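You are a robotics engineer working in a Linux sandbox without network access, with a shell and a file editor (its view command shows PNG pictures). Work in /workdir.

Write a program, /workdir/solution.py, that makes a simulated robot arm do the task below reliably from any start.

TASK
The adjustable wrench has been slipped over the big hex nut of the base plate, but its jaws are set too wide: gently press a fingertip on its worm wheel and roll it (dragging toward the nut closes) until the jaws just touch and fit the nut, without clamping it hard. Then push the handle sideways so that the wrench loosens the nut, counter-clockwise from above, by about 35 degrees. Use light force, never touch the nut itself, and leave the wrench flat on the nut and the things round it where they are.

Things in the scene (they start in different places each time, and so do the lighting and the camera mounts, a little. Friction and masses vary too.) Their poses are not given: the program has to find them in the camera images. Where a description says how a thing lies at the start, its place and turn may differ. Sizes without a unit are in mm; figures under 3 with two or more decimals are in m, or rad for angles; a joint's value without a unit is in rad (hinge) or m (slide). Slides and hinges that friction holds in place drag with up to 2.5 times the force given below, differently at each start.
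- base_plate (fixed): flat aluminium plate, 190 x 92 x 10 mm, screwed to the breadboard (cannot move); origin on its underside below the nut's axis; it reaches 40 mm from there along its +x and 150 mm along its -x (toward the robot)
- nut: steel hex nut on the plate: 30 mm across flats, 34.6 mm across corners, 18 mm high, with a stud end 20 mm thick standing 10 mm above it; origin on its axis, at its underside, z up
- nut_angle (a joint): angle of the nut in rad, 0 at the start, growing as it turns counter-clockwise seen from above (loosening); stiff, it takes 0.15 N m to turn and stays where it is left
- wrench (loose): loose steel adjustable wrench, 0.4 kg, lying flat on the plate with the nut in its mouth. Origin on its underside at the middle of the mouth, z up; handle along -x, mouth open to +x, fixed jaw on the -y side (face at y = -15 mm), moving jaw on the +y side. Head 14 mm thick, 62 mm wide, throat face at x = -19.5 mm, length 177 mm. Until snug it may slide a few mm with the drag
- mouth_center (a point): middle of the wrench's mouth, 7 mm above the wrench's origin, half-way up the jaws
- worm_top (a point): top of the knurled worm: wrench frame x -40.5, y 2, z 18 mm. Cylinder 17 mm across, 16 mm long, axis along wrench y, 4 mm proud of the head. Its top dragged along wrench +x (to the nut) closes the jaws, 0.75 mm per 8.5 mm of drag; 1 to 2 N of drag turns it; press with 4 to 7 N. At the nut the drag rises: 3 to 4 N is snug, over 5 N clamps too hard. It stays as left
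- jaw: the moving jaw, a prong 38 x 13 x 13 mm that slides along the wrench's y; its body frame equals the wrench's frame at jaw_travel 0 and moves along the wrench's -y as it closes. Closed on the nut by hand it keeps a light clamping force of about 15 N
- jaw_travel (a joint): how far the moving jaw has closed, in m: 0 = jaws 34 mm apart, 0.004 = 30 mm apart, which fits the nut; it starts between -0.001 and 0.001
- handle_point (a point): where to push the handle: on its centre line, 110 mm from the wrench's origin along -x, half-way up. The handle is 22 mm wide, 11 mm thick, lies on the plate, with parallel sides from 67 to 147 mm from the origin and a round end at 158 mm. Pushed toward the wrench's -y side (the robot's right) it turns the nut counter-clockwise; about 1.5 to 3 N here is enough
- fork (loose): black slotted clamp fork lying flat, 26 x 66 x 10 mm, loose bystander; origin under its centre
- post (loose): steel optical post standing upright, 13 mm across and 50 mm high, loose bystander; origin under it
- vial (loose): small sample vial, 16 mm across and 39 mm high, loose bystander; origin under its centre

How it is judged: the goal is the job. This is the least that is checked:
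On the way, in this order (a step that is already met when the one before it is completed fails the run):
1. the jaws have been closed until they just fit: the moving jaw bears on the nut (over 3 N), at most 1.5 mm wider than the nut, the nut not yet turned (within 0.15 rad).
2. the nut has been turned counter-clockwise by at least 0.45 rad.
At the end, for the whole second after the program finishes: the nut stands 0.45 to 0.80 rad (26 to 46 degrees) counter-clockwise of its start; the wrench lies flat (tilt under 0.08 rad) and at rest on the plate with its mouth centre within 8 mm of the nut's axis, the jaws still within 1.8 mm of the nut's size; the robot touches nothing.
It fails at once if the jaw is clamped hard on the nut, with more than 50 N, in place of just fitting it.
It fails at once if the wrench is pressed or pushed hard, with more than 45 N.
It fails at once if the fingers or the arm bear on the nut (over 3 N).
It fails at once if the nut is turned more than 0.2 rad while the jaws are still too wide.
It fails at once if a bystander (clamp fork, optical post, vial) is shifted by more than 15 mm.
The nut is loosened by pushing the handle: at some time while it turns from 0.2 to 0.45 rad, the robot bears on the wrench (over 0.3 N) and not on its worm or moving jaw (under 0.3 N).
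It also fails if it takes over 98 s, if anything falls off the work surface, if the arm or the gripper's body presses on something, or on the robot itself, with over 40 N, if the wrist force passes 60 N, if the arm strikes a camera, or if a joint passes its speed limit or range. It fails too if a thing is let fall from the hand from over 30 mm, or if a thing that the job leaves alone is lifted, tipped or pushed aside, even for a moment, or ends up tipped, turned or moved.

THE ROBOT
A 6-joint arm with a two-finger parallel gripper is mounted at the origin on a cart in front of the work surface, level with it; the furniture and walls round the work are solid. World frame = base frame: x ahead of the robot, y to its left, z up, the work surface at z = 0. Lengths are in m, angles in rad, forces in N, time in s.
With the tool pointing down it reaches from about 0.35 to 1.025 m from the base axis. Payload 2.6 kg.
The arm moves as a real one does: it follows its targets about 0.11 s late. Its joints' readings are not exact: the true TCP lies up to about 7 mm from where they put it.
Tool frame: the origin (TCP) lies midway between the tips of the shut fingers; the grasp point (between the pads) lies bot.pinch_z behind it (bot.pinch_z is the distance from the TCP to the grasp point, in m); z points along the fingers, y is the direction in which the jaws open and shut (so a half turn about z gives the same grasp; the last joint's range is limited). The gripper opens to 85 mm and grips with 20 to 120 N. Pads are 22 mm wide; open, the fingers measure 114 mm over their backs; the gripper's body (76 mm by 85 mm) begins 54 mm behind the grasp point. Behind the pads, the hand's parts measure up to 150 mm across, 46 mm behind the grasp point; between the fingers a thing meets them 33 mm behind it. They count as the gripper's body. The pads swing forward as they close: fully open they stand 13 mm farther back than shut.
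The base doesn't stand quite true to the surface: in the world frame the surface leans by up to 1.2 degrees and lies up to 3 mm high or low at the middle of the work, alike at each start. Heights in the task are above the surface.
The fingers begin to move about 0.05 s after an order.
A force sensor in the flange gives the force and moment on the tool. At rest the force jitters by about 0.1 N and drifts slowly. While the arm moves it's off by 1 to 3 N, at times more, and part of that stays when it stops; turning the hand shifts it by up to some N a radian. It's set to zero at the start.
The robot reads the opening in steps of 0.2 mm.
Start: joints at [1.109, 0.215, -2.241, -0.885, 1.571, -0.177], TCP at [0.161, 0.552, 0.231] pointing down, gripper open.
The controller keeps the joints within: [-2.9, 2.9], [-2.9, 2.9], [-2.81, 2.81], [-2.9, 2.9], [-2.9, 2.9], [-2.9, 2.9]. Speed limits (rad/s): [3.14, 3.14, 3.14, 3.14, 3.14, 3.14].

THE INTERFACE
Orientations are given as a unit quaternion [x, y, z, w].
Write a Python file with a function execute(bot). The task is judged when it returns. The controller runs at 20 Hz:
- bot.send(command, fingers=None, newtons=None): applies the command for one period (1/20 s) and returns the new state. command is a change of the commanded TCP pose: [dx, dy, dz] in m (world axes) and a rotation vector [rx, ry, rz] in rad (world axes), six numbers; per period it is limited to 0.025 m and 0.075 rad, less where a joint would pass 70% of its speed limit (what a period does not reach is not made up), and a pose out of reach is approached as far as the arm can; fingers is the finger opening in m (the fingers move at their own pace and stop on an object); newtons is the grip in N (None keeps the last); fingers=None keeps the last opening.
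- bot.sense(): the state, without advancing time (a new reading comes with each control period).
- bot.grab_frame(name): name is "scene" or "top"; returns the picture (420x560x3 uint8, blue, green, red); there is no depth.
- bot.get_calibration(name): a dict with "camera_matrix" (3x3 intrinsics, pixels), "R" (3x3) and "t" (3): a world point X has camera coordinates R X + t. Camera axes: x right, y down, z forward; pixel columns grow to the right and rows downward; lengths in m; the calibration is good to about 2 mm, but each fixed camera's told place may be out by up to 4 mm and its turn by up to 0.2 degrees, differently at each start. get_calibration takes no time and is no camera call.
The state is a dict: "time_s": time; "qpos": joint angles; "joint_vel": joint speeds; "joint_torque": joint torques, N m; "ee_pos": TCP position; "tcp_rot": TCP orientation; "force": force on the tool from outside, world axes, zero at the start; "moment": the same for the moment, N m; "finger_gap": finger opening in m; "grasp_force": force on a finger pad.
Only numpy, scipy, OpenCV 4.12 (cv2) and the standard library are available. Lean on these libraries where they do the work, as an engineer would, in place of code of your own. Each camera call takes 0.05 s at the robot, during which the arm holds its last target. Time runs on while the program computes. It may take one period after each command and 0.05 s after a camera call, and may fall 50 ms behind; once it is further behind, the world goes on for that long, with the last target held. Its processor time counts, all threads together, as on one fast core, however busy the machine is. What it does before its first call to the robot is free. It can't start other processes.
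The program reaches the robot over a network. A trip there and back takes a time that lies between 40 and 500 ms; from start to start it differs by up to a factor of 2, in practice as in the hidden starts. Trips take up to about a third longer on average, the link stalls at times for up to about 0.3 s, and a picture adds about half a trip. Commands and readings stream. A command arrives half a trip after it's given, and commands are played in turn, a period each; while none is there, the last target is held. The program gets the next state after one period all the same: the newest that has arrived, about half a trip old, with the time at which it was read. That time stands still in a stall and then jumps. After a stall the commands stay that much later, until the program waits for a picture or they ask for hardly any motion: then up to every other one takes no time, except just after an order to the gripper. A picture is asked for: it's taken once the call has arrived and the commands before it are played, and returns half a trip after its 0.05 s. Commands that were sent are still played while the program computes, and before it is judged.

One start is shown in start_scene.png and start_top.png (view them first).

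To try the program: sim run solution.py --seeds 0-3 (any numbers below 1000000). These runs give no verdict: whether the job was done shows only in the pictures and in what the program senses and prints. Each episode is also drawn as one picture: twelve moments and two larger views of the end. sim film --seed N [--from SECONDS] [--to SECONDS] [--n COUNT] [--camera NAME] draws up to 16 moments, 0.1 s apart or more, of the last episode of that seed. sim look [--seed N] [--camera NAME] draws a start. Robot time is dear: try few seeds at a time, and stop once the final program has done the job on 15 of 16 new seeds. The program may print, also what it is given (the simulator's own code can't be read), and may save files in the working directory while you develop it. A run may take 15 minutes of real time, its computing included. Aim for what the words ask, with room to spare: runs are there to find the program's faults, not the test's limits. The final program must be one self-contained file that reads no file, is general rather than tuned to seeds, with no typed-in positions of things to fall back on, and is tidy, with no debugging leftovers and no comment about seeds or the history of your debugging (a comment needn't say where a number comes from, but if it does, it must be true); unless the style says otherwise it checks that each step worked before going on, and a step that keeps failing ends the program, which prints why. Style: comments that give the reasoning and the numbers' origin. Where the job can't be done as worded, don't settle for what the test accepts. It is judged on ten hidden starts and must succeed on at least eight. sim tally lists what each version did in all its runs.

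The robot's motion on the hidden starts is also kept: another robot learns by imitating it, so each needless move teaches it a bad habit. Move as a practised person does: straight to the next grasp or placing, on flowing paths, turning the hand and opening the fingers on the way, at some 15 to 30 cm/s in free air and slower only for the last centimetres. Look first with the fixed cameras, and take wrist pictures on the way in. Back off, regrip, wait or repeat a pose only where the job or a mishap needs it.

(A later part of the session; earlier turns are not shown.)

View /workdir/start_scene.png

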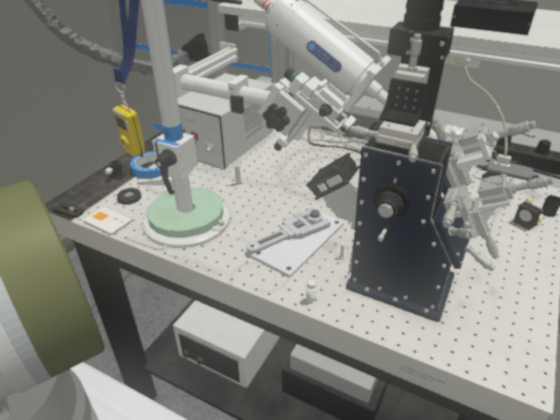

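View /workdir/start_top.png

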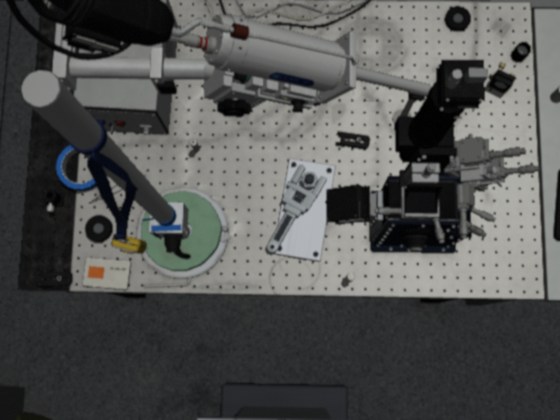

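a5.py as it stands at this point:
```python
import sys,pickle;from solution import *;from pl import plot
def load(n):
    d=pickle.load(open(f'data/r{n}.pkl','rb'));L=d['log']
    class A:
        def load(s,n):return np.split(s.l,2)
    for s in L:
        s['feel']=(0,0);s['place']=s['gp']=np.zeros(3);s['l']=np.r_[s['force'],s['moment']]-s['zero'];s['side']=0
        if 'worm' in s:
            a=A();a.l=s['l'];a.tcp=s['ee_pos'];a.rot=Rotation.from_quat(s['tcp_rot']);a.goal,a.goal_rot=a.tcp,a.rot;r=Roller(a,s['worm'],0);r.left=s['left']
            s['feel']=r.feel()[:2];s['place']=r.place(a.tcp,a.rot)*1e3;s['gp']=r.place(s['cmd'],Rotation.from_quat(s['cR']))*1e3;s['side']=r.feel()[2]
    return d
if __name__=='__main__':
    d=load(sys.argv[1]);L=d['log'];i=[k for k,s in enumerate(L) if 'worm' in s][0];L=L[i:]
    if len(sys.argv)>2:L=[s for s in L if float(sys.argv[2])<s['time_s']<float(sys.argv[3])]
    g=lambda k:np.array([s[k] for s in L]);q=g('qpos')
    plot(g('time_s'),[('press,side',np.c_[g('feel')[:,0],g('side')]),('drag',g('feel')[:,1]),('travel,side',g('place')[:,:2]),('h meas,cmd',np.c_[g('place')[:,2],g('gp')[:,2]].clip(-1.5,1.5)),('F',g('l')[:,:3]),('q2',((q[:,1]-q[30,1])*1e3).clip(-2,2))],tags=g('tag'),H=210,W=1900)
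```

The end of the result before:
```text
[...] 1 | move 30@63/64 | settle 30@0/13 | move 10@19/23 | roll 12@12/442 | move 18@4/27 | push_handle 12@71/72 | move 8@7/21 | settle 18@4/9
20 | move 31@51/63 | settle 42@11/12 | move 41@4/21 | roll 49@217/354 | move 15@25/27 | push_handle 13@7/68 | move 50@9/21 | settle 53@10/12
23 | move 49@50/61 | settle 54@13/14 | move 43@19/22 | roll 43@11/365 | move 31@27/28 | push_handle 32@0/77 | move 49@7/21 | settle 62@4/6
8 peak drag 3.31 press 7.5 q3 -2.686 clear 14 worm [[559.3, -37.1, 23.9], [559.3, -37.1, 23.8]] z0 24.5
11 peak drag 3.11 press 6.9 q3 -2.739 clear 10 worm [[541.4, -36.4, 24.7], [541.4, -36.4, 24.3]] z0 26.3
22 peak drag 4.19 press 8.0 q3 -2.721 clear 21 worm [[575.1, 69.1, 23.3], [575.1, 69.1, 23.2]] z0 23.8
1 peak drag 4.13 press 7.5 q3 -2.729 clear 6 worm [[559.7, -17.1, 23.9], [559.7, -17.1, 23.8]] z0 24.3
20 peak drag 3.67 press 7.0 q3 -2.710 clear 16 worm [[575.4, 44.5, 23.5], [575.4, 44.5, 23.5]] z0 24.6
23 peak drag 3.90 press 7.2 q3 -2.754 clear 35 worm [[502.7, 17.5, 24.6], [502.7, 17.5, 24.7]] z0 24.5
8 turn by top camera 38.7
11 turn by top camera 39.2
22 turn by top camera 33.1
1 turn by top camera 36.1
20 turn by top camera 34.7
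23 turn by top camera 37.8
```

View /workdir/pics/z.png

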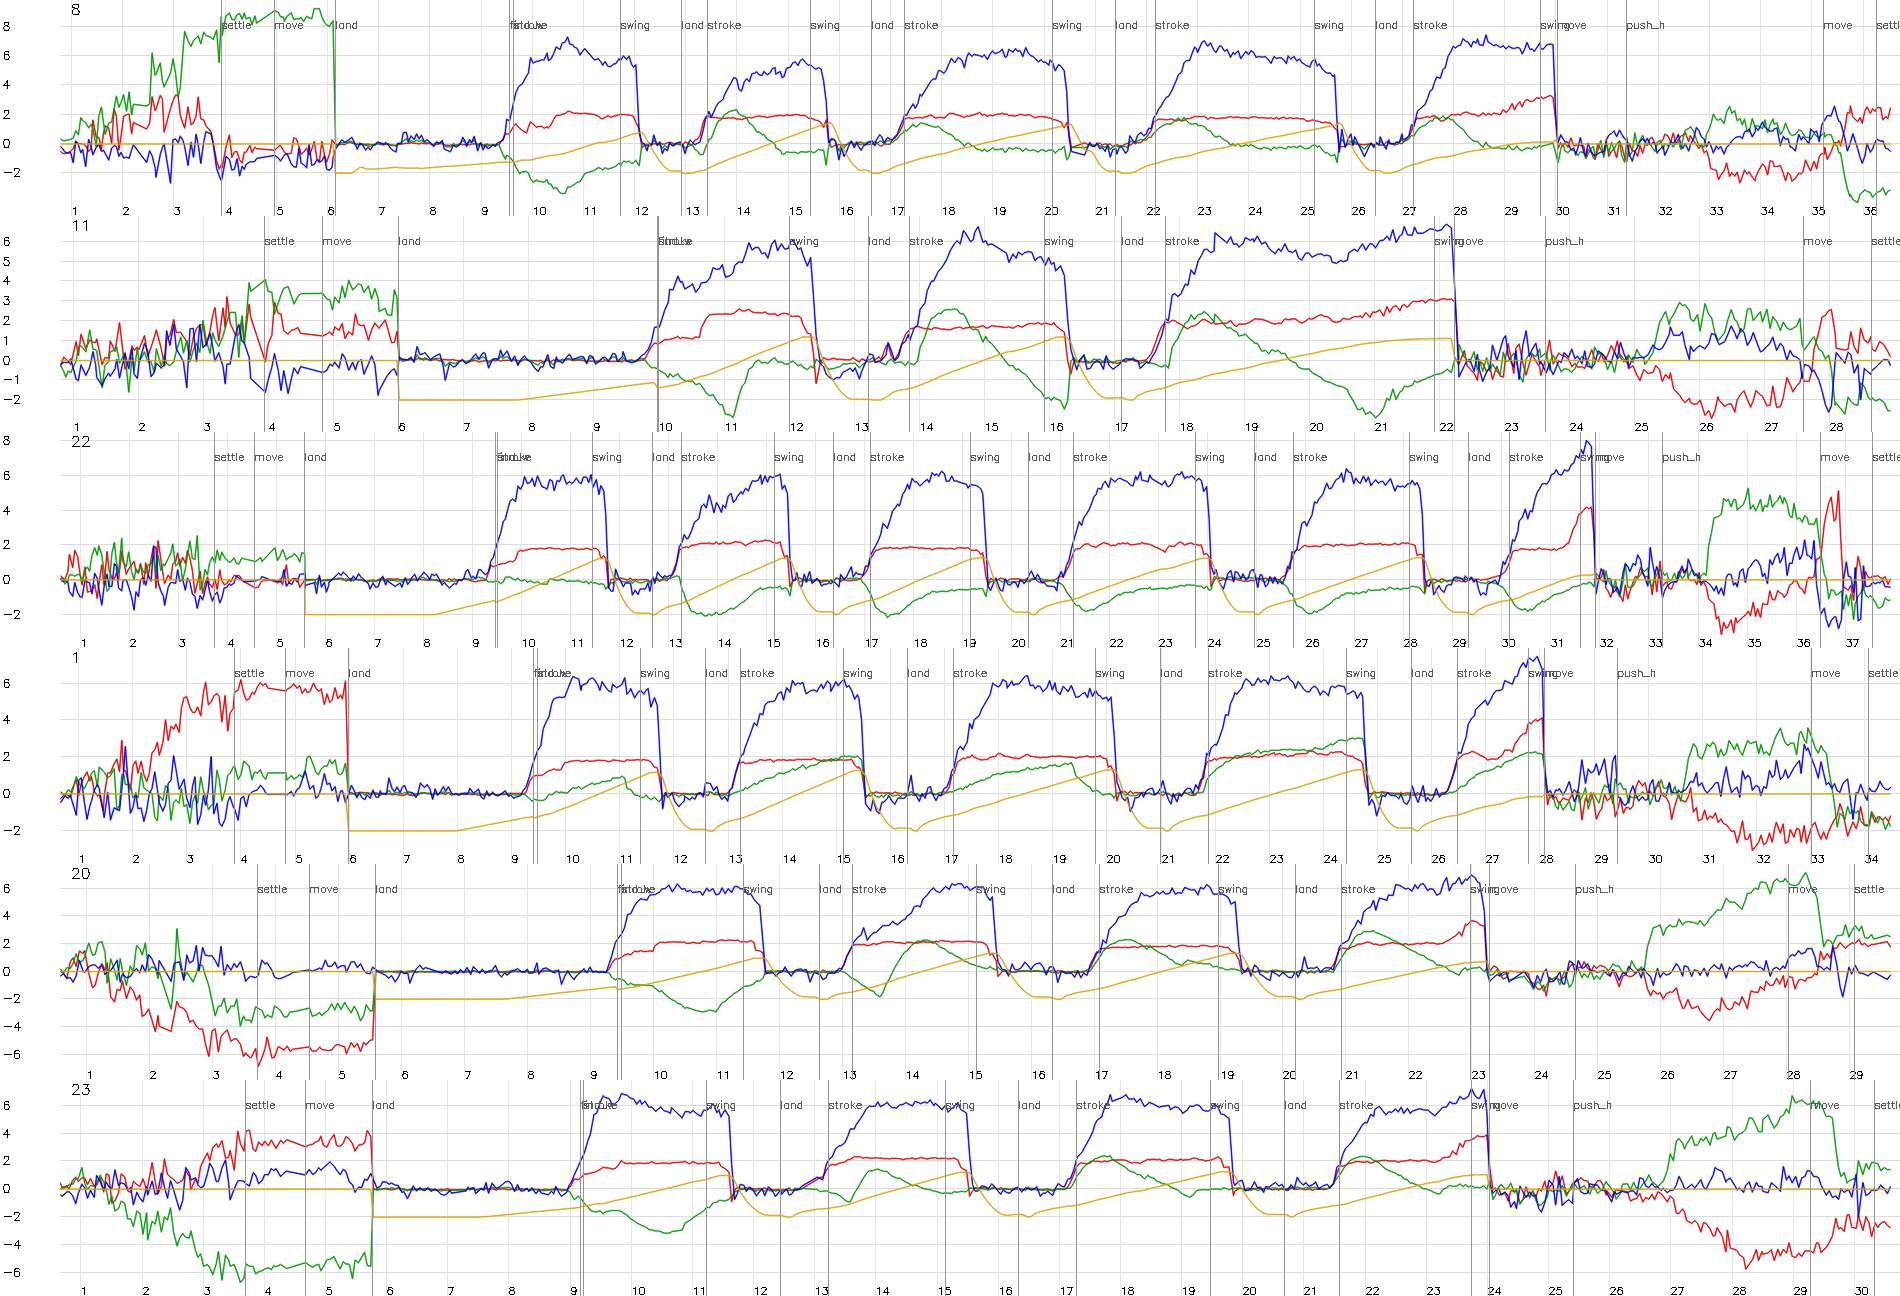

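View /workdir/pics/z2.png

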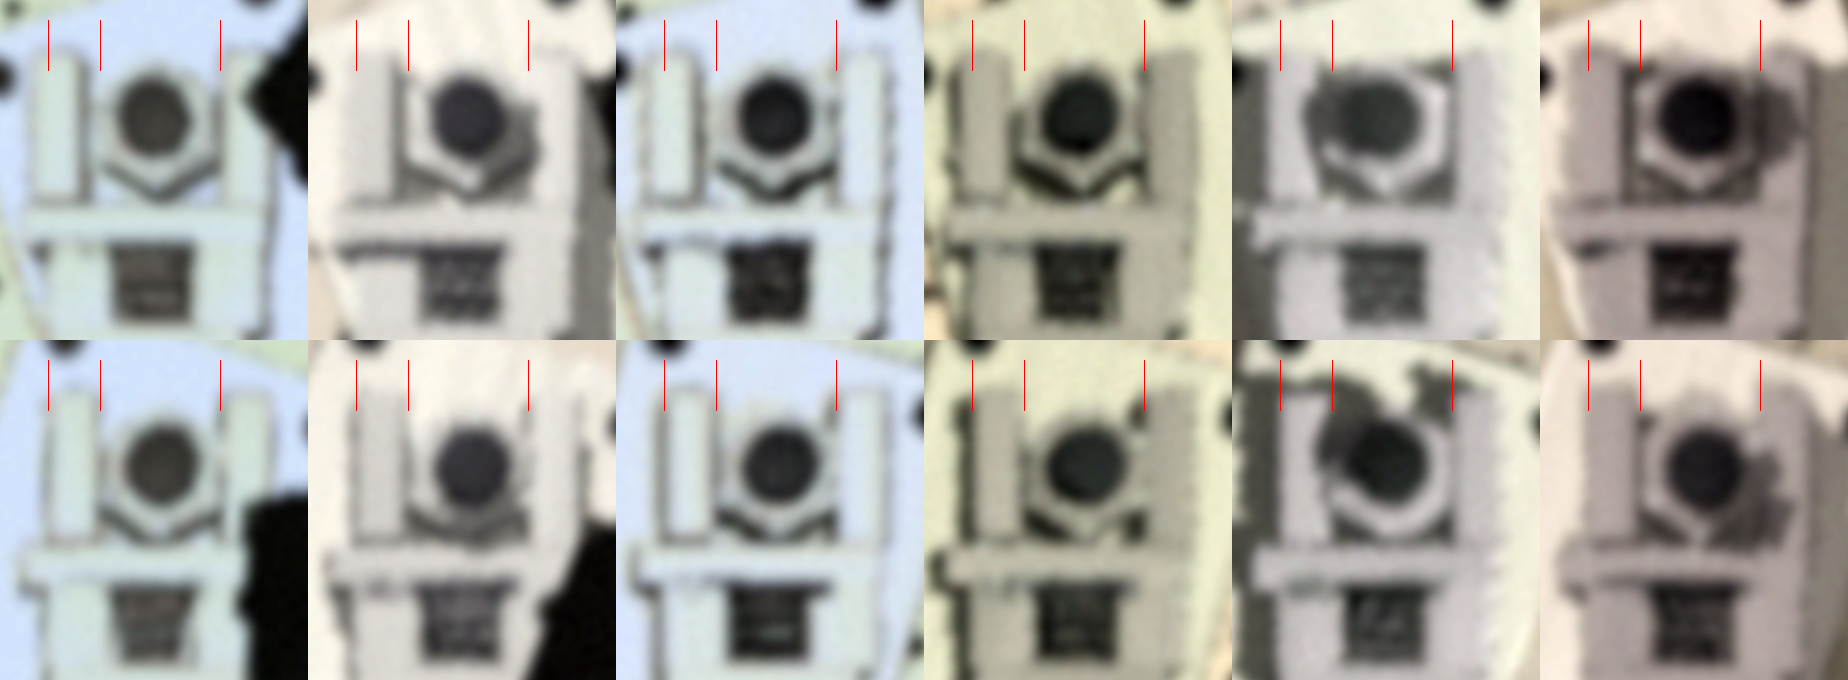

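```bash
cd /workdir; python3 - <<'E'
from a5 import *
np.set_printoptions(precision=1,suppress=True,linewidth=200)
for n in (22,11):
  for s in load(n)['log'][-44:-8:2]:print(s['tag'],'%.2f'%s['time_s'],s['cmd']*1e3,s['ee_pos']*1e3,s['l'][:3],s['joint_vel']*1e2)
E
cat solution.py; sim tally
```

```text
push_handle 35.75 [513.2  20.9  12.6] [507.1  28.9  11.8] [1.  4.8 1.9] [ -7.3   2.3  -0.1  -4.2   2.4 -38.4]
push_handle 35.86 [514.9  17.7  12.6] [507.6  25.5  11.5] [0.3 3.7 1. ] [ -7.3   2.    1.3  -2.9   2.5 -38.3]
push_handle 35.95 [516.7  14.7  12.6] [509.   22.6  11.5] [0.  4.4 1.5] [ -7.1   1.8   2.4  -2.1   3.  -38.5]
push_handle 36.07 [518.5  11.8  12.6] [510.9  19.   11.5] [0.4 3.6 1.2] [ -6.9   1.6   2.6  -1.7   2.9 -38.6]
push_handle 36.17 [520.    9.4  12.6] [512.6  16.   11.5] [0.8 3.7 2.3] [ -7.    1.1   3.   -0.5   2.8 -37.3]
push_handle 36.25 [521.3   7.6  12.7] [514.1  13.5  11.4] [-0.2  3.2  1.4] [ -6.5   0.7   3.2  -0.4   3.2 -34.7]
push_handle 36.36 [522.3   6.3  12.7] [515.8  10.8  11.4] [-0.2  3.2  2.3] [ -4.9   0.4   2.9   0.1   2.8 -28.8]
push_handle 36.46 [522.9   5.5  12.7] [517.7   8.3  11.5] [-1.2  2.4 -1.2] [ -4.5   0.6   4.3   0.5   0.4 -22.6]
move 36.57 [522.2   6.1  12.7] [519.7   5.9  11.7] [-3.2  0.3 -1.6] [ -2.8   0.3   2.6   0.    0.  -15.1]
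move 36.66 [520.5   7.8  12.7] [520.8   4.8  11.9] [-4.4 -1.1 -2.7] [-1.5  0.2  1.3 -0.2  0.5 -6.1]
move 36.77 [517.8  10.5  12.7] [521.3   5.2  12.1] [-3.4 -0.6 -2.1] [-0.  -0.6  0.   0.   1.5  0.3]
move 36.86 [514.   14.2  12.9] [521.5   5.1  12.3] [-5.1 -0.8 -2.8] [ 0.2  2.3  0.  -6.4 -1.3 -0.3]
move 36.96 [509.2  18.9  13.7] [521.6   6.8  13.7] [ 0.4 -1.7  0. ] [  5.2   0.8  -6.7 -14.4  -0.4   7.3]
move 37.06 [504.9  23.   17.9] [517.6  10.9  14. ] [ 0.6 -1.5  0.2] [  8.1   3.4 -12.3 -10.7   0.3   7.6]
move 37.17 [503.2  24.7  23.4] [511.3  16.9  14.1] [ 1.2 -2.3 -0.7] [  9.9  -0.9 -14.9 -10.3  -0.    9.3]
move 37.26 [502.3  25.6  27.8] [504.7  21.9  13.8] [-1.4 -0.9 -2.3] [  7.   -6.2 -14.4   2.7   0.    5.6]
move 37.37 [501.7  26.1  30.8] [503.6  24.6  21.2] [ 0.6 -0.4  0.8] [  3.4 -20.4  -7.8   6.   -0.1   3.1]
move 37.47 [501.5  26.4  32.4] [503.   25.7  26.7] [-0.1 -1.  -0.4] [  1.3 -16.8  -5.3  11.2   0.    1.7]
push_handle 26.77 [463.7 -55.5  13.9] [464.  -45.5  13.4] [2.4 2.6 1. ] [-11.8   8.5  -0.7 -15.9   9.5 -42.8]
push_handle 26.86 [463.8 -59.   13.9] [463.8 -48.5  13.4] [1.5 2.2 1. ] [-12.2   8.4  -0.2 -14.    8.7 -42.8]
push_handle 26.96 [464.1 -62.5  13.9] [463.7 -52.   13.3] [1.8 1.9 0.5] [-12.    7.3  -0.2 -12.8   9.7 -42.5]
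push_handle 27.07 [464.5 -66.   13.9] [463.8 -56.1  13.3] [2.3 1.6 0.9] [-12.    6.1   0.3 -10.9   8.6 -42.5]
push_handle 27.18 [465.  -69.3  13.9] [463.8 -59.6  13.2] [2.4 2.  0.5] [-12.2   5.4   0.2  -9.1   9.1 -42.8]
push_handle 27.27 [465.4 -71.9  13.9] [463.8 -63.   13.2] [1.9 1.9 0.7] [-12.1   4.5   0.5  -7.8   9.9 -42.1]
push_handle 27.38 [465.8 -74.   13.9] [463.7 -66.6  13.1] [1.2 1.6 0.5] [-11.4   3.4   0.1  -5.9   9.4 -38.7]
push_handle 27.48 [466.1 -75.4  13.9] [463.7 -69.5  13. ] [1.3 1.7 0.2] [ -9.6   2.5  -0.   -3.8   8.2 -33.4]
push_handle 27.57 [466.3 -76.2  13.9] [463.6 -71.6  12.9] [ 0.7  0.8 -0.9] [ -7.7   1.3   0.   -2.5   7.  -27.3]
move 27.68 [465.9 -75.3  13.9] [463.6 -73.6  12.9] [ 1.1  0.9 -0.3] [ -5.3   0.4   0.2  -1.1   5.4 -19.5]
move 27.75 [465.1 -73.1  13.9] [464.  -74.9  12.9] [-0.6  1.2 -0.5] [ -4.2   0.4   1.7  -0.8   2.2 -13.7]
move 27.88 [463.7 -69.5  14. ] [464.5 -76.1  12.9] [-2.2  0.5 -1.6] [ 0.6  0.7  0.  -1.6 -0.4 -1.6]
move 27.98 [461.7 -64.6  14.1] [464.5 -76.1  13. ] [-2.5  0.3 -2.6] [-0.8  2.7  0.4 -4.8 -0.2 -0. ]
move 28.07 [459.3 -58.3  15. ] [465.2 -75.   13.8] [-1.4 -2.3 -0. ] [  6.7   3.2   0.7 -10.4  -0.4   8.1]
move 28.09 [457.1 -52.8  19.1] [465.4 -74.6  14. ] [-0.6 -2.1  0.4] [ 7.2  3.3  0.8 -9.7  0.2 10.1]
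move 28.27 [456.3 -50.5  24.7] [462.6 -64.   14.2] [-0.6 -1.8  0.4] [ 13.7   6.   -9.3 -11.7  -2.   12.5]
move 28.37 [455.8 -49.4  29.1] [459.8 -58.3  14.8] [-0.7 -2.2 -0.6] [ 12.1   0.5 -10.4  -7.   -4.2  11.7]
move 28.47 [455.5 -48.7  32.1] [455.9 -52.5  16.1] [-1.6 -1.1 -2. ] [  8.5  -5.4 -12.8   2.5  -1.7   7.4]
"""Close an adjustable wrench on a nut by rolling its worm, then loosen the nut.

1. Both cameras find the wrench by its dark markings.
2. The shut fingers come in above it and the scene camera sights them.  Seeing worm and
   fingertip with the same camera cancels the errors of that camera and of the joints.
3. The fingertip glides down the camera's line of sight, which leads to the worm whatever
   its true distance, until the force sensor feels it.
4. The fingertip's long edge rolls the worm, stroke after stroke, until the drag rises.
5. The fingers step beside the handle and push it round the nut.

Units: m, rad, N, s.
"""
import itertools

import cv2
import numpy as np
from scipy.interpolate import BPoly
from scipy.ndimage import map_coordinates
from scipy.optimize import least_squares, nnls
from scipy.spatial.transform import Rotation, Slerp
from scipy.special import ndtr

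MM = 1e-3
DEG = np.pi / 180
DT = 0.05
UP = np.array([0.0, 0.0, 1.0])

# The wrench, in its own frame, from the task's description.
PLATE_TOP = 10 * MM
WORM_TOP = np.array([-40.5, 2.0, 18.0]) * MM
HANDLE_HALF_WIDTH = 11 * MM
# The first drag slides the wrench 2 mm, until its throat meets the nut.  The fingertip's edge
# keeps 2 mm left of the worm's middle, since it can drop off the right end but not the left.
WORM_AIM = WORM_TOP + np.array([2.0, 2.0, 0.0]) * MM

GOOD_FIT = 0.6              # the markings of a wrench in plain view correlate at 0.9 or more
GOOD_SIGHTING = 0.45        # the fingers' model explains 0.65 to 0.98 of their picture

# The shut fingertips, as half sizes along tool x and y.
PAD_X = 11 * MM             # half a pad's width, as given
FLAT_X = 6.2 * MM           # felt out on the worm: the tip's end is flat this far, then rounded
TIP_Y = 6.5 * MM            # felt out on the plate's edge: 5.5 mm up, the fingers are 5 mm thicker

# How they look, nearest part first, as ranges of tool x, y and z in mm; fitted to scene pictures.
FINGER_BOXES = [((-6.8, 6.8), (6.3, 12.9), (-45, -5.4)),        # black link behind the right pad
                ((-9.5, 9.5), (6.3, 6.3), (-45, 0)),            # grey back of that pad
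                ((-9.5, 9.5), (-6.3, 6.3), (-45, 0)),           # grey sides of both pads
                ((-6.8, 6.8), (-12.9, -6.3), (-45, -5.4))]      # black link behind the left pad

# The arm; lengths fitted to its own readings of joints and TCP.
SHOULDER_HEIGHT, SIDE_OFFSET = 0.3252, 0.1015
UPPER_ARM, FOREARM, WRIST_LINK, TOOL_LENGTH = 0.4438, 0.374, 0.2344, 0.2381
SENSOR_LEVER = 0.205        # force sensor to TCP: moment over force in contacts at the tip
LAG_PERIODS = 5             # from a command to the reading of its effect: servo plus network
BUMP = 10                   # a jump in the force that no step of the job explains

# Rolling the worm.
PRESS = 5.5                 # middle of the 4 to 7 N asked for
TOUCH = 1.2                 # five times the force's jitter in slow motion
STIFFNESS = 9 / MM          # of the fingertip pressing on the worm, as measured
SEARCH_SPEED = 2.5 * MM     # stopping LAG_PERIODS late then adds about one PRESS
SEARCH_RANGE = 7 * MM       # the joints' readings may be out by this much
STROKE_HALF = 5 * MM        # stays on the flat of the tip, where the drag is the worm's alone
ROLL_SPEED = 5 * MM
EDGE_PITCH = 4 * DEG        # lifts the tip's front over the nut, which is as high as the worm
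SNUG_RISE = 1.6             # over the free drag; geared 8.5 to 0.75 it is 18 N at the jaw
SNUG_LEAST = 3.2            # the task calls 3 to 4 N snug
SNUG_STIFFNESS = 1.2 / MM   # rise of the drag with the travel once the jaws touch, as measured
CLIMB_RADIUS = 12.7 * MM    # of the path on which the tip's rounded end climbs the worm, as measured
FREE_STROKES = 2            # the narrowest setting needs 34 mm of drag: these cannot reach the nut
MAX_STROKES = 10            # the widest setting needs 57 mm of drag, which is 6 or 7 strokes

# Pushing the handle.
PUSH_RADIUS = 112 * MM
PUSH_HEIGHT = 8 * MM        # the tip meets the 11 mm handle; the thicker part above passes over it
PUSH_GAP = 14 * MM          # room for that thicker part and for the handle's swing as the jaws close
PUSH_TOUCH = 0.7            # half of the least force that turns the nut
PUSH_MOST = 16              # twice what the stiffest nut takes
TURN = 36 * DEG             # 35 degrees, and the give of fingers and jaws

# The rig that is built round the work place, as (low corner, high corner), triangulated
# from the two cameras.  It only serves to keep the hand clear.
KEEP_OUT = np.array([
    [[0.497, -0.20, 0.158], [0.558, -0.067, 0.19]],     # slanted head on the tower: its edge,
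    [[0.497, -0.20, 0.140], [0.558, -0.080, 0.24]],     # its body
    [[0.497, -0.20, 0.110], [0.558, -0.098, 0.14]],     # and its bracket
    [[0.450, -0.30, 0.000], [0.580, -0.135, 0.30]],     # tower
    [[0.680, -0.20, 0.100], [0.800, 0.200, 0.50]],      # instrument behind the work
    [[0.430, 0.165, 0.110], [0.460, 0.280, 0.27]],      # lever and meter in front of the pole
    [[0.460, 0.168, 0.130], [0.530, 0.230, 0.23]],      # clamp on the pole
    [[0.475, 0.177, 0.000], [0.520, 0.222, 0.85]],      # pole
])
# The shut hand and the wrist as balls in the tool frame: x, y, z, radius.
HAND = np.array([[0, 0, -0.02, 0.014], [0, 0, -0.05, 0.032],
                 [0, 0.049, -0.085, 0.016], [0, -0.049, -0.085, 0.016]]
                + [[0, 0, -z, 0.042] for z in np.arange(0.10, 0.27, 0.02)])
CLEARANCE = 15 * MM


class StepFailed(Exception):
    """A step did not work, and going on could do harm."""


def unit(v):
    return v / np.linalg.norm(v)


def yawed(angle):
    return Rotation.from_rotvec(angle * UP)


# ---------------------------------------------------------------- vision

class View:
    """A grey picture together with its camera's calibration."""

    def __init__(self, bot, name):
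        calibration = bot.get_calibration(name)
        self.K, self.R, self.t = (np.asarray(calibration[k]) for k in ("camera_matrix", "R", "t"))
        self.centre = -self.R.T @ self.t
        self.grey = cv2.cvtColor(bot.grab_frame(name), cv2.COLOR_BGR2GRAY) / 255

    def project(self, points):
        p = (points @ self.R.T + self.t) @ self.K.T
        return p[..., :2] / p[..., 2:]

    def sample(self, points):
        """Brightness where the world points appear."""
        p = self.project(points)
        return map_coordinates(self.grey, [p[..., 1], p[..., 0]], order=1, mode="nearest")


def marking_distance(x, y):
    """Signed distance to the dark markings, in the wrench's frame; measured in top pictures."""
    x, y = x / MM, y / MM
    return MM * np.minimum.reduce([
        np.hypot(x, y) - 10,                                    # stud
        np.maximum(abs(x + 40.5) - 9.5, abs(y - 2) - 10),       # worm in its window
        np.maximum(abs(x + 106.5) - 27, abs(y) - 5.5),          # inlay of the handle
        np.hypot(x + 147.5, y) - 3.5])                          # hanging hole


def normalised(values):
    values = values - values.mean()
    return values / (np.linalg.norm(values) + 1e-9)


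def search_wrench(view):
    """Rough origin and yaw: match the markings in a plan view of the work place."""
    cell, half, middle = 2.5 * MM, 36, 70 * MM      # the template is centred on the wrench's middle
    x, y = np.meshgrid(np.arange(0.33, 0.76, cell), np.arange(-0.22, 0.25, cell), indexing="ij")
    plan = view.sample(np.dstack([x, y, np.full_like(x, PLATE_TOP + 14 * MM)])).astype(np.float32)
    u, v = np.mgrid[-half:half + 1, -half:half + 1] * cell
    matches = []
    for yaw in np.arange(-80, 61, 4) * DEG:
        c, s = np.cos(yaw), np.sin(yaw)
        distance = marking_distance(c * u + s * v - middle, c * v - s * u)
        scores = cv2.matchTemplate(plan, ndtr(distance / cell).astype(np.float32), cv2.TM_CCOEFF_NORMED,
                                   mask=(distance < 6 * MM).astype(np.float32))
        _, score, _, (j, i) = cv2.minMaxLoc(np.nan_to_num(scores, posinf=0, neginf=0))
        matches.append((score, x[i + half, 0] + middle * c, y[0, j + half] + middle * s, yaw))
    _, x0, y0, yaw = max(matches)
    return np.array([x0, y0, PLATE_TOP]), yaw


def marking_patch(first, last, height):
    """Points on and round the markings between two x (all in mm), and their expected shades."""
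    x, y = np.mgrid[first:last:1.5, -18:19:1.5] * MM
    distance = marking_distance(x, y)
    near = distance < 4 * MM
    points = np.column_stack([x[near], y[near], np.full(near.sum(), height * MM)])
    return points, normalised(ndtr(distance[near] / (2.2 * MM)))        # a pixel of blur


WORM_PATCH, HANDLE_PATCH = marking_patch(-56, -24, 13.5), marking_patch(-156, -74, 11)


def fit_wrench(view, origin, yaw):
    """Origin and yaw to a fraction of a pixel, and how well the markings correlate (0 to 1)."""
    def misfit(p):
        turn, place = yawed(yaw + p[2] * DEG).as_matrix(), origin + [p[0] * MM, p[1] * MM, 0]
        return np.concatenate([normalised(view.sample(place + points @ turn.T)) - expected
                               for points, expected in (WORM_PATCH, HANDLE_PATCH)])

    # The two cameras can disagree by more than a marking's width, so try a grid of starts.
    starts = itertools.product(range(-18, 19, 3), range(-15, 16, 3), [0])
    start = min(starts, key=lambda p: np.sum(misfit(p) ** 2))
    fit = least_squares(misfit, np.array(start, float), ftol=1e-4)
    return origin + [fit.x[0] * MM, fit.x[1] * MM, 0], yaw + fit.x[2] * DEG, 1 - fit.cost / 2


def sight_turn(view, origin, yaw):
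    """Correlation and angle of the handle's best match round the nut; the hand may hide the rest."""
    points, expected = HANDLE_PATCH

    def match(turn, slide):
        return expected @ normalised(view.sample(origin + yawed(yaw + turn).apply(points + [slide, 0, 0])))

    return max((match(turn, slide), turn)
               for turn in np.arange(-5, 60, 0.5) * DEG for slide in np.array([0, 2, 4]) * MM)


def blurred_cover(outline, pixels, blur):
    """Share of each pixel that a convex outline covers."""
    edges = np.roll(outline, -1, axis=0) - outline
    inward = edges[:, ::-1] * [-1, 1] / np.linalg.norm(edges, axis=1, keepdims=True)
    depth = np.sort(pixels @ inward.T - np.sum(outline * inward, axis=1), axis=1)
    return ndtr(depth[:, 0] / blur) * ndtr(depth[:, 1] / blur + 0.5)      # the second edge dims corners


def sight_fingertip(view, tcp, rot):
    """Shift, across the line of sight, from the TCP as read to the TCP as seen, and the fit's quality."""
    outlines = [cv2.convexHull(view.project(tcp + rot.apply(list(itertools.product(*box))) * MM)
                               .astype(np.float32))[:, 0].astype(float) for box in FINGER_BOXES]

    def layers(pixels, blur):
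        """What is seen of each box and, last, of the background."""
        shares, rest = [], 1.0
        for outline in outlines:
            shares.append(rest * blurred_cover(outline, pixels, blur))
            rest = rest - shares[-1]
        return np.column_stack([*shares, rest])

    # The pixels that count: the lowest 25 mm of the fingers and a narrow rim of background.
< truncated lines 261-427 >
...w).apply([0, 1, 0])
        self.shoulder = arm_angles(arm.goal, arm.goal_rot)[1]

    def axes(self, rot):
        edge = rot.apply([1, 0, 0])
        normal = unit(np.cross(edge, self.left))
        return np.array([edge, np.cross(normal, edge), normal])

    def place(self, tcp, rot):
        return self.axes(rot) @ (tcp - rolling_tcp(self.worm, rot))

    @property
    def goal(self):
        return self.place(self.arm.goal, self.arm.goal_rot)

    def step(self, place):
        """Move the edge with elbow and wrist while the shoulder rests.

        A joint sticks for a while when it reverses, the shoulder worst, and that upsets the
        press.  If the hand may nod a little, the shoulder need not move at all, and elbow
        and wrist keep their direction from the landing to the end of the stroke.
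        """
        def pose(nod):
            rot = Rotation.from_rotvec(nod * axis) * self.arm.goal_rot
            return rolling_tcp(self.worm, rot) + place @ self.axes(rot), rot

        axis = yawed(arm_angles(self.arm.goal, self.arm.goal_rot)[0]).apply([0, 1, 0])
        level, nodded = (arm_angles(*pose(nod))[1] for nod in (0, 1e-3))
        self.arm.step(*pose(1e-3 * (self.shoulder - level) / (nodded - level)))

    def glide(self, velocity):
        """One period at `velocity`; the edge waits while no readings come."""
        self.step(self.goal + np.asarray(velocity) * DT * self.arm.fresh)

    def feel(self, readings=1):
        """Press, drag and side force.  The last two come from the moment, which is far quieter."""
        force, moment = self.arm.load(readings)
        axes = self.axes(self.arm.rot)
        x, y, z = axes @ (self.worm - self.arm.tcp + self.arm.rot.apply([0, 0, SENSOR_LEVER]))
        press = axes[2] @ force
        return press, -(axes[1] @ moment + x * press) / z, (y * press - axes[0] @ moment) / z

    def land(self, velocity, depth):
        """Glide on until the worm is felt, and return the edge's height at that touch."""
        self.arm.tare()
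        for period in itertools.count():
            if self.goal[2] < -depth:
                raise StepFailed("the fingertip did not meet the worm")
            self.glide(velocity)
            if self.feel()[0] > (TOUCH if period > 8 else 2 * TOUCH):   # at first the arm still brakes
                return self.place(self.arm.tcp, self.arm.rot)[2]
            self.arm.tare(skip=3)

    def find_worm(self, ray):
        """Come down the camera's line of sight, and put the worm where on that line it is felt."""
        direction = self.axes(self.arm.goal_rot) @ ray
        height = self.land(direction / -direction[2] * SEARCH_SPEED, SEARCH_RANGE)
        self.worm = self.worm + ray * height / direction[2]
        self.step(self.goal * [1, 0, 1])    # the command has run ahead and would shove the wrench aside

    def stroke(self, snug_drag=np.inf):
        """Roll the worm toward the nut, easing off as the drag nears `snug_drag`.

        Returns rows of (travel, height, press, drag), and whether the stroke ended snug.
        """
        felt = []
        while self.goal[0] < STROKE_HALF:
            travel, _, height = self.place(self.arm.tcp, self.arm.rot)
            press, drag, side = self.feel()
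            if press > PRESS + BUMP:
                raise StepFailed("the fingertip caught on the wrench")
            if press > PRESS / 2:
                felt.append((travel, height, press, drag))
            if self.feel(2)[1] > snug_drag - 0.25:
                return np.array(felt), True
            # Should the jaws touch just now, the travel still on its way must not overshoot.
            spare = (snug_drag - drag) / SNUG_STIFFNESS - (self.goal[0] - travel)
            speed = np.clip(7 * spare, 0.5 * MM, ROLL_SPEED)
            # Hold the press, and give way sideways so that the wrench can square up on the nut.
            # The press is corrected within half a second, twice the lag, so that it does not ring.
            rise = np.clip(2 * (press - PRESS) / STIFFNESS, -1.2 * MM, 1.2 * MM)
            self.glide([speed, 0.5 * MM * side, rise])
        if len(felt) < 8:
            raise StepFailed("the fingertip did not stay on the worm")
        return np.array(felt), False

    def centre(self, felt):
        """Correct the worm's place from a stroke on which it turned freely; returns its free drag.

        The drag is even along the tip's flat.  It is higher while the rounded front end climbs
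        the worm and lower as the rear end runs off it, which tells where the worm really is.
        """
        travel, height, press, drag = felt.T
        fits = []
        for error in np.arange(-10, 10.1, 0.5) * MM:
            beyond = travel - np.clip(travel, error - FLAT_X, error + FLAT_X)
            free = drag + press * beyond / CLIMB_RADIUS
            top = height + (press - TOUCH) / STIFFNESS + beyond ** 2 / (2 * CLIMB_RADIUS)
            # The worm's own drag wavers by 0.15 N: only a clearly better fit overrules the camera.
            fits.append((np.std(free) + 0.15 * (error != 0), error, np.median(top), np.median(free)))
        _, error, top, free_drag = min(fits)
        self.worm = self.worm + [error, 0, top] @ self.axes(self.arm.goal_rot)
        return free_drag

    def swing(self, controls, duration):
        """Lift off backward, so as to add no drag, and go on along a Bezier curve of places."""
        start = self.goal
        curve = BPoly(np.array([start, start + np.array([-2, 0, 2.5]) * MM, *controls])[:, None], [0, 1])
        for place in curve(np.linspace(0, 1, round(duration / DT) + 1)[1:]):
            self.step(place)

    def return_stroke(self):
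        """Loop back over the worm and land on it with the joints already running as in the stroke."""
        # The base joint only needs such a run-up if the stroke crosses the arm's plane.
        base = arm_angles(self.arm.goal, self.arm.goal_rot)[0]
        scale = np.array([1, np.clip((base - self.yaw) / (20 * DEG), -1, 1), 1]) * MM
        velocity = [2.5, -0.5, -1.5] * scale
        end = [-1, 0.3, 0.7] * scale - [STROKE_HALF, 0, 0]
        self.swing([end + [-5, 2.2, 3.3] * scale, end + [-3.5, 2.2, 1.8] * scale, end - 0.24 * velocity, end], 1.2)
        self.land(velocity, 3 * MM)

    def leave(self):
        self.swing([self.goal + np.array([-4, 0, 5]) * MM], 0.3)


# ---------------------------------------------------------------- the job

def locate_wrench(bot):
    """Origin and yaw by the top camera, the same by the scene camera, and where that one is."""
    for _ in range(3):
        top, scene = View(bot, "top"), View(bot, "scene")
        *pose, quality = fit_wrench(top, *search_wrench(top))
        *seen_pose, seen_quality = fit_wrench(scene, *pose)
        if min(quality, seen_quality) > GOOD_FIT:
            return pose, seen_pose, scene.centre
    raise StepFailed("the cameras do not show the wrench")


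def fly_in(arm, worm, yaw, rot):
    """Swing round the front of the pole and in to a stop just short of the worm.

    The stop lies toward the middle of the gap between pole and tower, high enough for the
    scene camera to see the fingertip against the bright table.
    """
    middle = (KEEP_OUT[0, 1, 1] + KEEP_OUT[-1, 0, 1]) / 2
    lookout = rolling_tcp(worm, rot) + [-0.03, 0.4 * (middle - worm[1]), 0.053]
    arm.move([([0.31, 0.31, 0.24], hand_rotation(0.85 + 0.3 * yaw, 0, 0)),
              ([0.34, -0.03, 0.27], hand_rotation(0.1 + 0.7 * yaw, 0, 0)),
              (lookout, rot)], speed=0.28, accel=0.5)


def measure_fingertip(bot, arm):
    """Shift from the TCP as the joints put it to the TCP as the scene camera sees it."""
    for _ in range(3):
        arm.settle()
        view = View(bot, "scene")
        arm.read(bot.sense())
        shift, contrast = sight_fingertip(view, arm.tcp, arm.rot)
        if contrast > GOOD_SIGHTING and arm.finger_gap < 1 * MM:
            # The first reading showed the arm sagging; by now it stands where it was sent.
            arm.goal, arm.goal_rot = arm.tcp, arm.rot
            return shift
    raise StepFailed("the scene camera does not show the shut fingertips")


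def reach_worm(bot, arm, pose, seen_pose, eye):
    """Bring the fingertip down on the worm."""
    (origin, yaw), (seen_origin, seen_yaw) = pose, seen_pose
    worm = origin + yawed(yaw).apply(WORM_AIM)
    seen_worm = seen_origin + yawed(seen_yaw).apply(WORM_AIM)
    ray = unit(seen_worm - eye)
    rot = rolling_rotation(worm, yaw, ray)
    fly_in(arm, worm, yaw, rot)

    # In the arm's terms the worm lies somewhere on the shifted line of sight.  The likeliest
    # point is the one nearest the top camera's answer, whose height is the best known part.
    target = seen_worm - measure_fingertip(bot, arm)
    weighted = ray * [1, 1, 2]
    target = target + ray * ((worm - target) @ weighted) / (ray @ weighted)
    entry = rolling_tcp(target + ray / ray[2] * SEARCH_RANGE, rot, -STROKE_HALF)
    rot = Rotation.from_rotvec([0, -1.4 * DEG, 0]) * rot        # the glide nods it forward again
    arm.move([(entry - 6 * MM * ray, rot), (entry, rot)], speed=0.15, accel=0.2, end_speed=SEARCH_SPEED)
    roller = Roller(arm, target, yaw)
    roller.find_worm(ray)
    return roller


def close_jaws(roller):
    """Stroke the worm until the jaws fit."""
    for strokes in range(FREE_STROKES):
        felt, _ = roller.stroke()
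        # The first stroke begins by sliding the whole wrench, which says nothing about the worm.
        free_drag = roller.centre(felt if strokes else felt[len(felt) * 2 // 5:])
        if not 0.3 < free_drag < 5:
            raise StepFailed(f"the worm does not roll (drag {free_drag:.1f} N)")
        roller.return_stroke()
    for strokes in range(FREE_STROKES + 1, MAX_STROKES + 1):
        felt, snug = roller.stroke(max(free_drag + SNUG_RISE, SNUG_LEAST))
        drag = roller.feel()[1] if snug else np.median(felt[:, 3])
        # A whole stroke at a high drag means that the fingertip skids on a worm that has stopped.
        if snug or drag > free_drag + 0.7 * SNUG_RISE:
            print(f"Jaws snug after {strokes} strokes: the drag rose from {free_drag:.1f} to {drag:.1f} N.")
            roller.leave()
            return
        free_drag = min(free_drag, drag)
        roller.return_stroke()
    raise StepFailed(f"the jaws are not snug after {MAX_STROKES} strokes")


def push_handle(arm, nut, yaw, tilt):
    """Step down beside the handle, feel for it, push it round the nut and draw back."""
    angle = yaw - PUSH_GAP / PUSH_RADIUS
    beside, rot = pushing_pose(nut, angle, tilt)
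    arm.move([(arm.goal + yawed(yaw).apply([-0.012, 0, 0.014]), arm.goal_rot), (beside + 0.03 * UP, rot),
              (beside + 0.02 * UP, rot), (beside, rot)], speed=0.15, accel=0.2)
    end, speed, lift = np.inf, 0.0, 0.0
    for period in itertools.count():
        force, moment = arm.load(2)
        along, left, _ = yawed(angle).as_matrix().T
        if np.linalg.norm(force) > PUSH_MOST:
            raise StepFailed("the handle does not give way")
        if angle >= end:
            break
        if end < np.inf:
            limit = min(35 * MM, 2 * MM + np.sqrt(0.1 * (end - angle) * PUSH_RADIUS))
            # The plate is not quite level: rise with it in place of bearing down on the handle.
            lift = np.clip(lift + 0.4 * MM * DT * (force[2] - np.clip(force[2], -1, 1)), -1.5 * MM, 1.5 * MM)
        else:
            limit = 15 * MM
            if period > 8 and moment @ along / SENSOR_LEVER > PUSH_TOUCH:   # before, the arm still brakes
                end = angle + (arm.goal - arm.tcp) @ left / PUSH_RADIUS + TURN
            elif angle > yaw + 15 * DEG:
                raise StepFailed("the fingers did not meet the handle")
            else:
                arm.tare(skip=3)
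        speed = min(speed + 0.04 * DT, limit)
        angle += speed * DT / PUSH_RADIUS
        tcp, rot = pushing_pose(nut, angle, tilt)
        arm.step(tcp + lift * UP, rot)
    # Leave sideways before rising, or the pad's friction would lift the handle.
    aside = arm.goal + 0.025 * left
    arm.move([(aside, rot), (aside, rot), (aside + 0.005 * left + 0.02 * UP, rot)], speed=0.15, accel=0.15)


def check_turn(bot, arm, seen_pose):
    """Compare the wrench's heading in the scene camera with the one it had at the start."""
    arm.settle()
    quality, turn = sight_turn(View(bot, "scene"), *seen_pose)
    turn /= DEG
    if quality < GOOD_FIT:
        print("The handle was pushed round, but the camera cannot confirm it.")
    elif 27 < turn < 45:
        print(f"Nut loosened: the wrench has turned {turn:.0f} degrees.")
    else:
        raise StepFailed(f"the wrench has turned {turn:.0f} degrees in place of 35")


def execute(bot):
    arm = Arm(bot)
    try:
        pose, seen_pose, eye = locate_wrench(bot)
        origin, yaw = pose
        tilt = pushing_tilt(origin, yaw)
        roller = reach_worm(bot, arm, pose, seen_pose, eye)
        close_jaws(roller)
        push_handle(arm, roller.worm - yawed(yaw).apply(WORM_AIM), yaw, tilt)
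        check_turn(bot, arm, seen_pose)
    except StepFailed as failure:
        print(f"Stopped: {failure}.")
        for _ in range(15):         # let go of whatever the fingers touch
            arm.step(arm.goal + arm.goal_rot.apply([0, 0, -1 * MM]), arm.goal_rot)
version 1, probe.py: 4 runs, on seeds 0-3; peak wrist force 0 N, highest fall 0 mm, largest shift of a thing to be left alone 0 mm
version 2, probe.py: 24 runs, on seeds 4-27; peak wrist force 0 N, highest fall 0 mm, largest shift of a thing to be left alone 0 mm
version 3, ex1.py: 1 runs, on seeds 9; peak wrist force 6 N, highest fall 0 mm, largest shift of a thing to be left alone 0 mm
version 4, dev.py: 1 runs, on seeds 9; peak wrist force 18 N, highest fall 0 mm, largest shift of a thing to be left alone 0 mm
version 5, dev.py: 1 runs, on seeds 9; peak wrist force 9 N, highest fall 0 mm, largest shift of a thing to be left alone 0 mm
version 6, dev.py: 1 runs, on seeds 9; peak wrist force 6 N, highest fall 0 mm, largest shift of a thing to be left alone 0 mm
version 7, dev.py: 1 runs, on seeds 9; peak wrist force 12 N, highest fall 0 mm, largest shift of a thing to be left alone 0 mm
version 8, dev.py: 1 runs, on seeds 9; peak wrist force 9 N, highest fall 0 mm, largest shift of a thing to be left alone 0 mm
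version 9, dev.py: 4 runs, on seeds 8,11,22,27; peak wrist force 9 N, highest fall 0 mm, largest shift of a thing to be left alone 0 mm
version 10, dev.py: 12 runs, on seeds 0,2-3,10,14,16,18-21,23,25; peak wrist force 3 N, highest fall 0 mm, largest shift of a thing to be left alone 0 mm
version 11, dev.py: 4 runs, on seeds 8,14,18,22; peak wrist force 9 N, highest fall 0 mm, largest shift of a thing to be left alone 0 mm
version 12, dev.py: 6 runs, on seeds 1,8,11,20,22-23; peak wrist force 8 N, highest fall 0 mm, largest shift of a thing to be left alone 0 mm
The program as it stands hasn't run.
```

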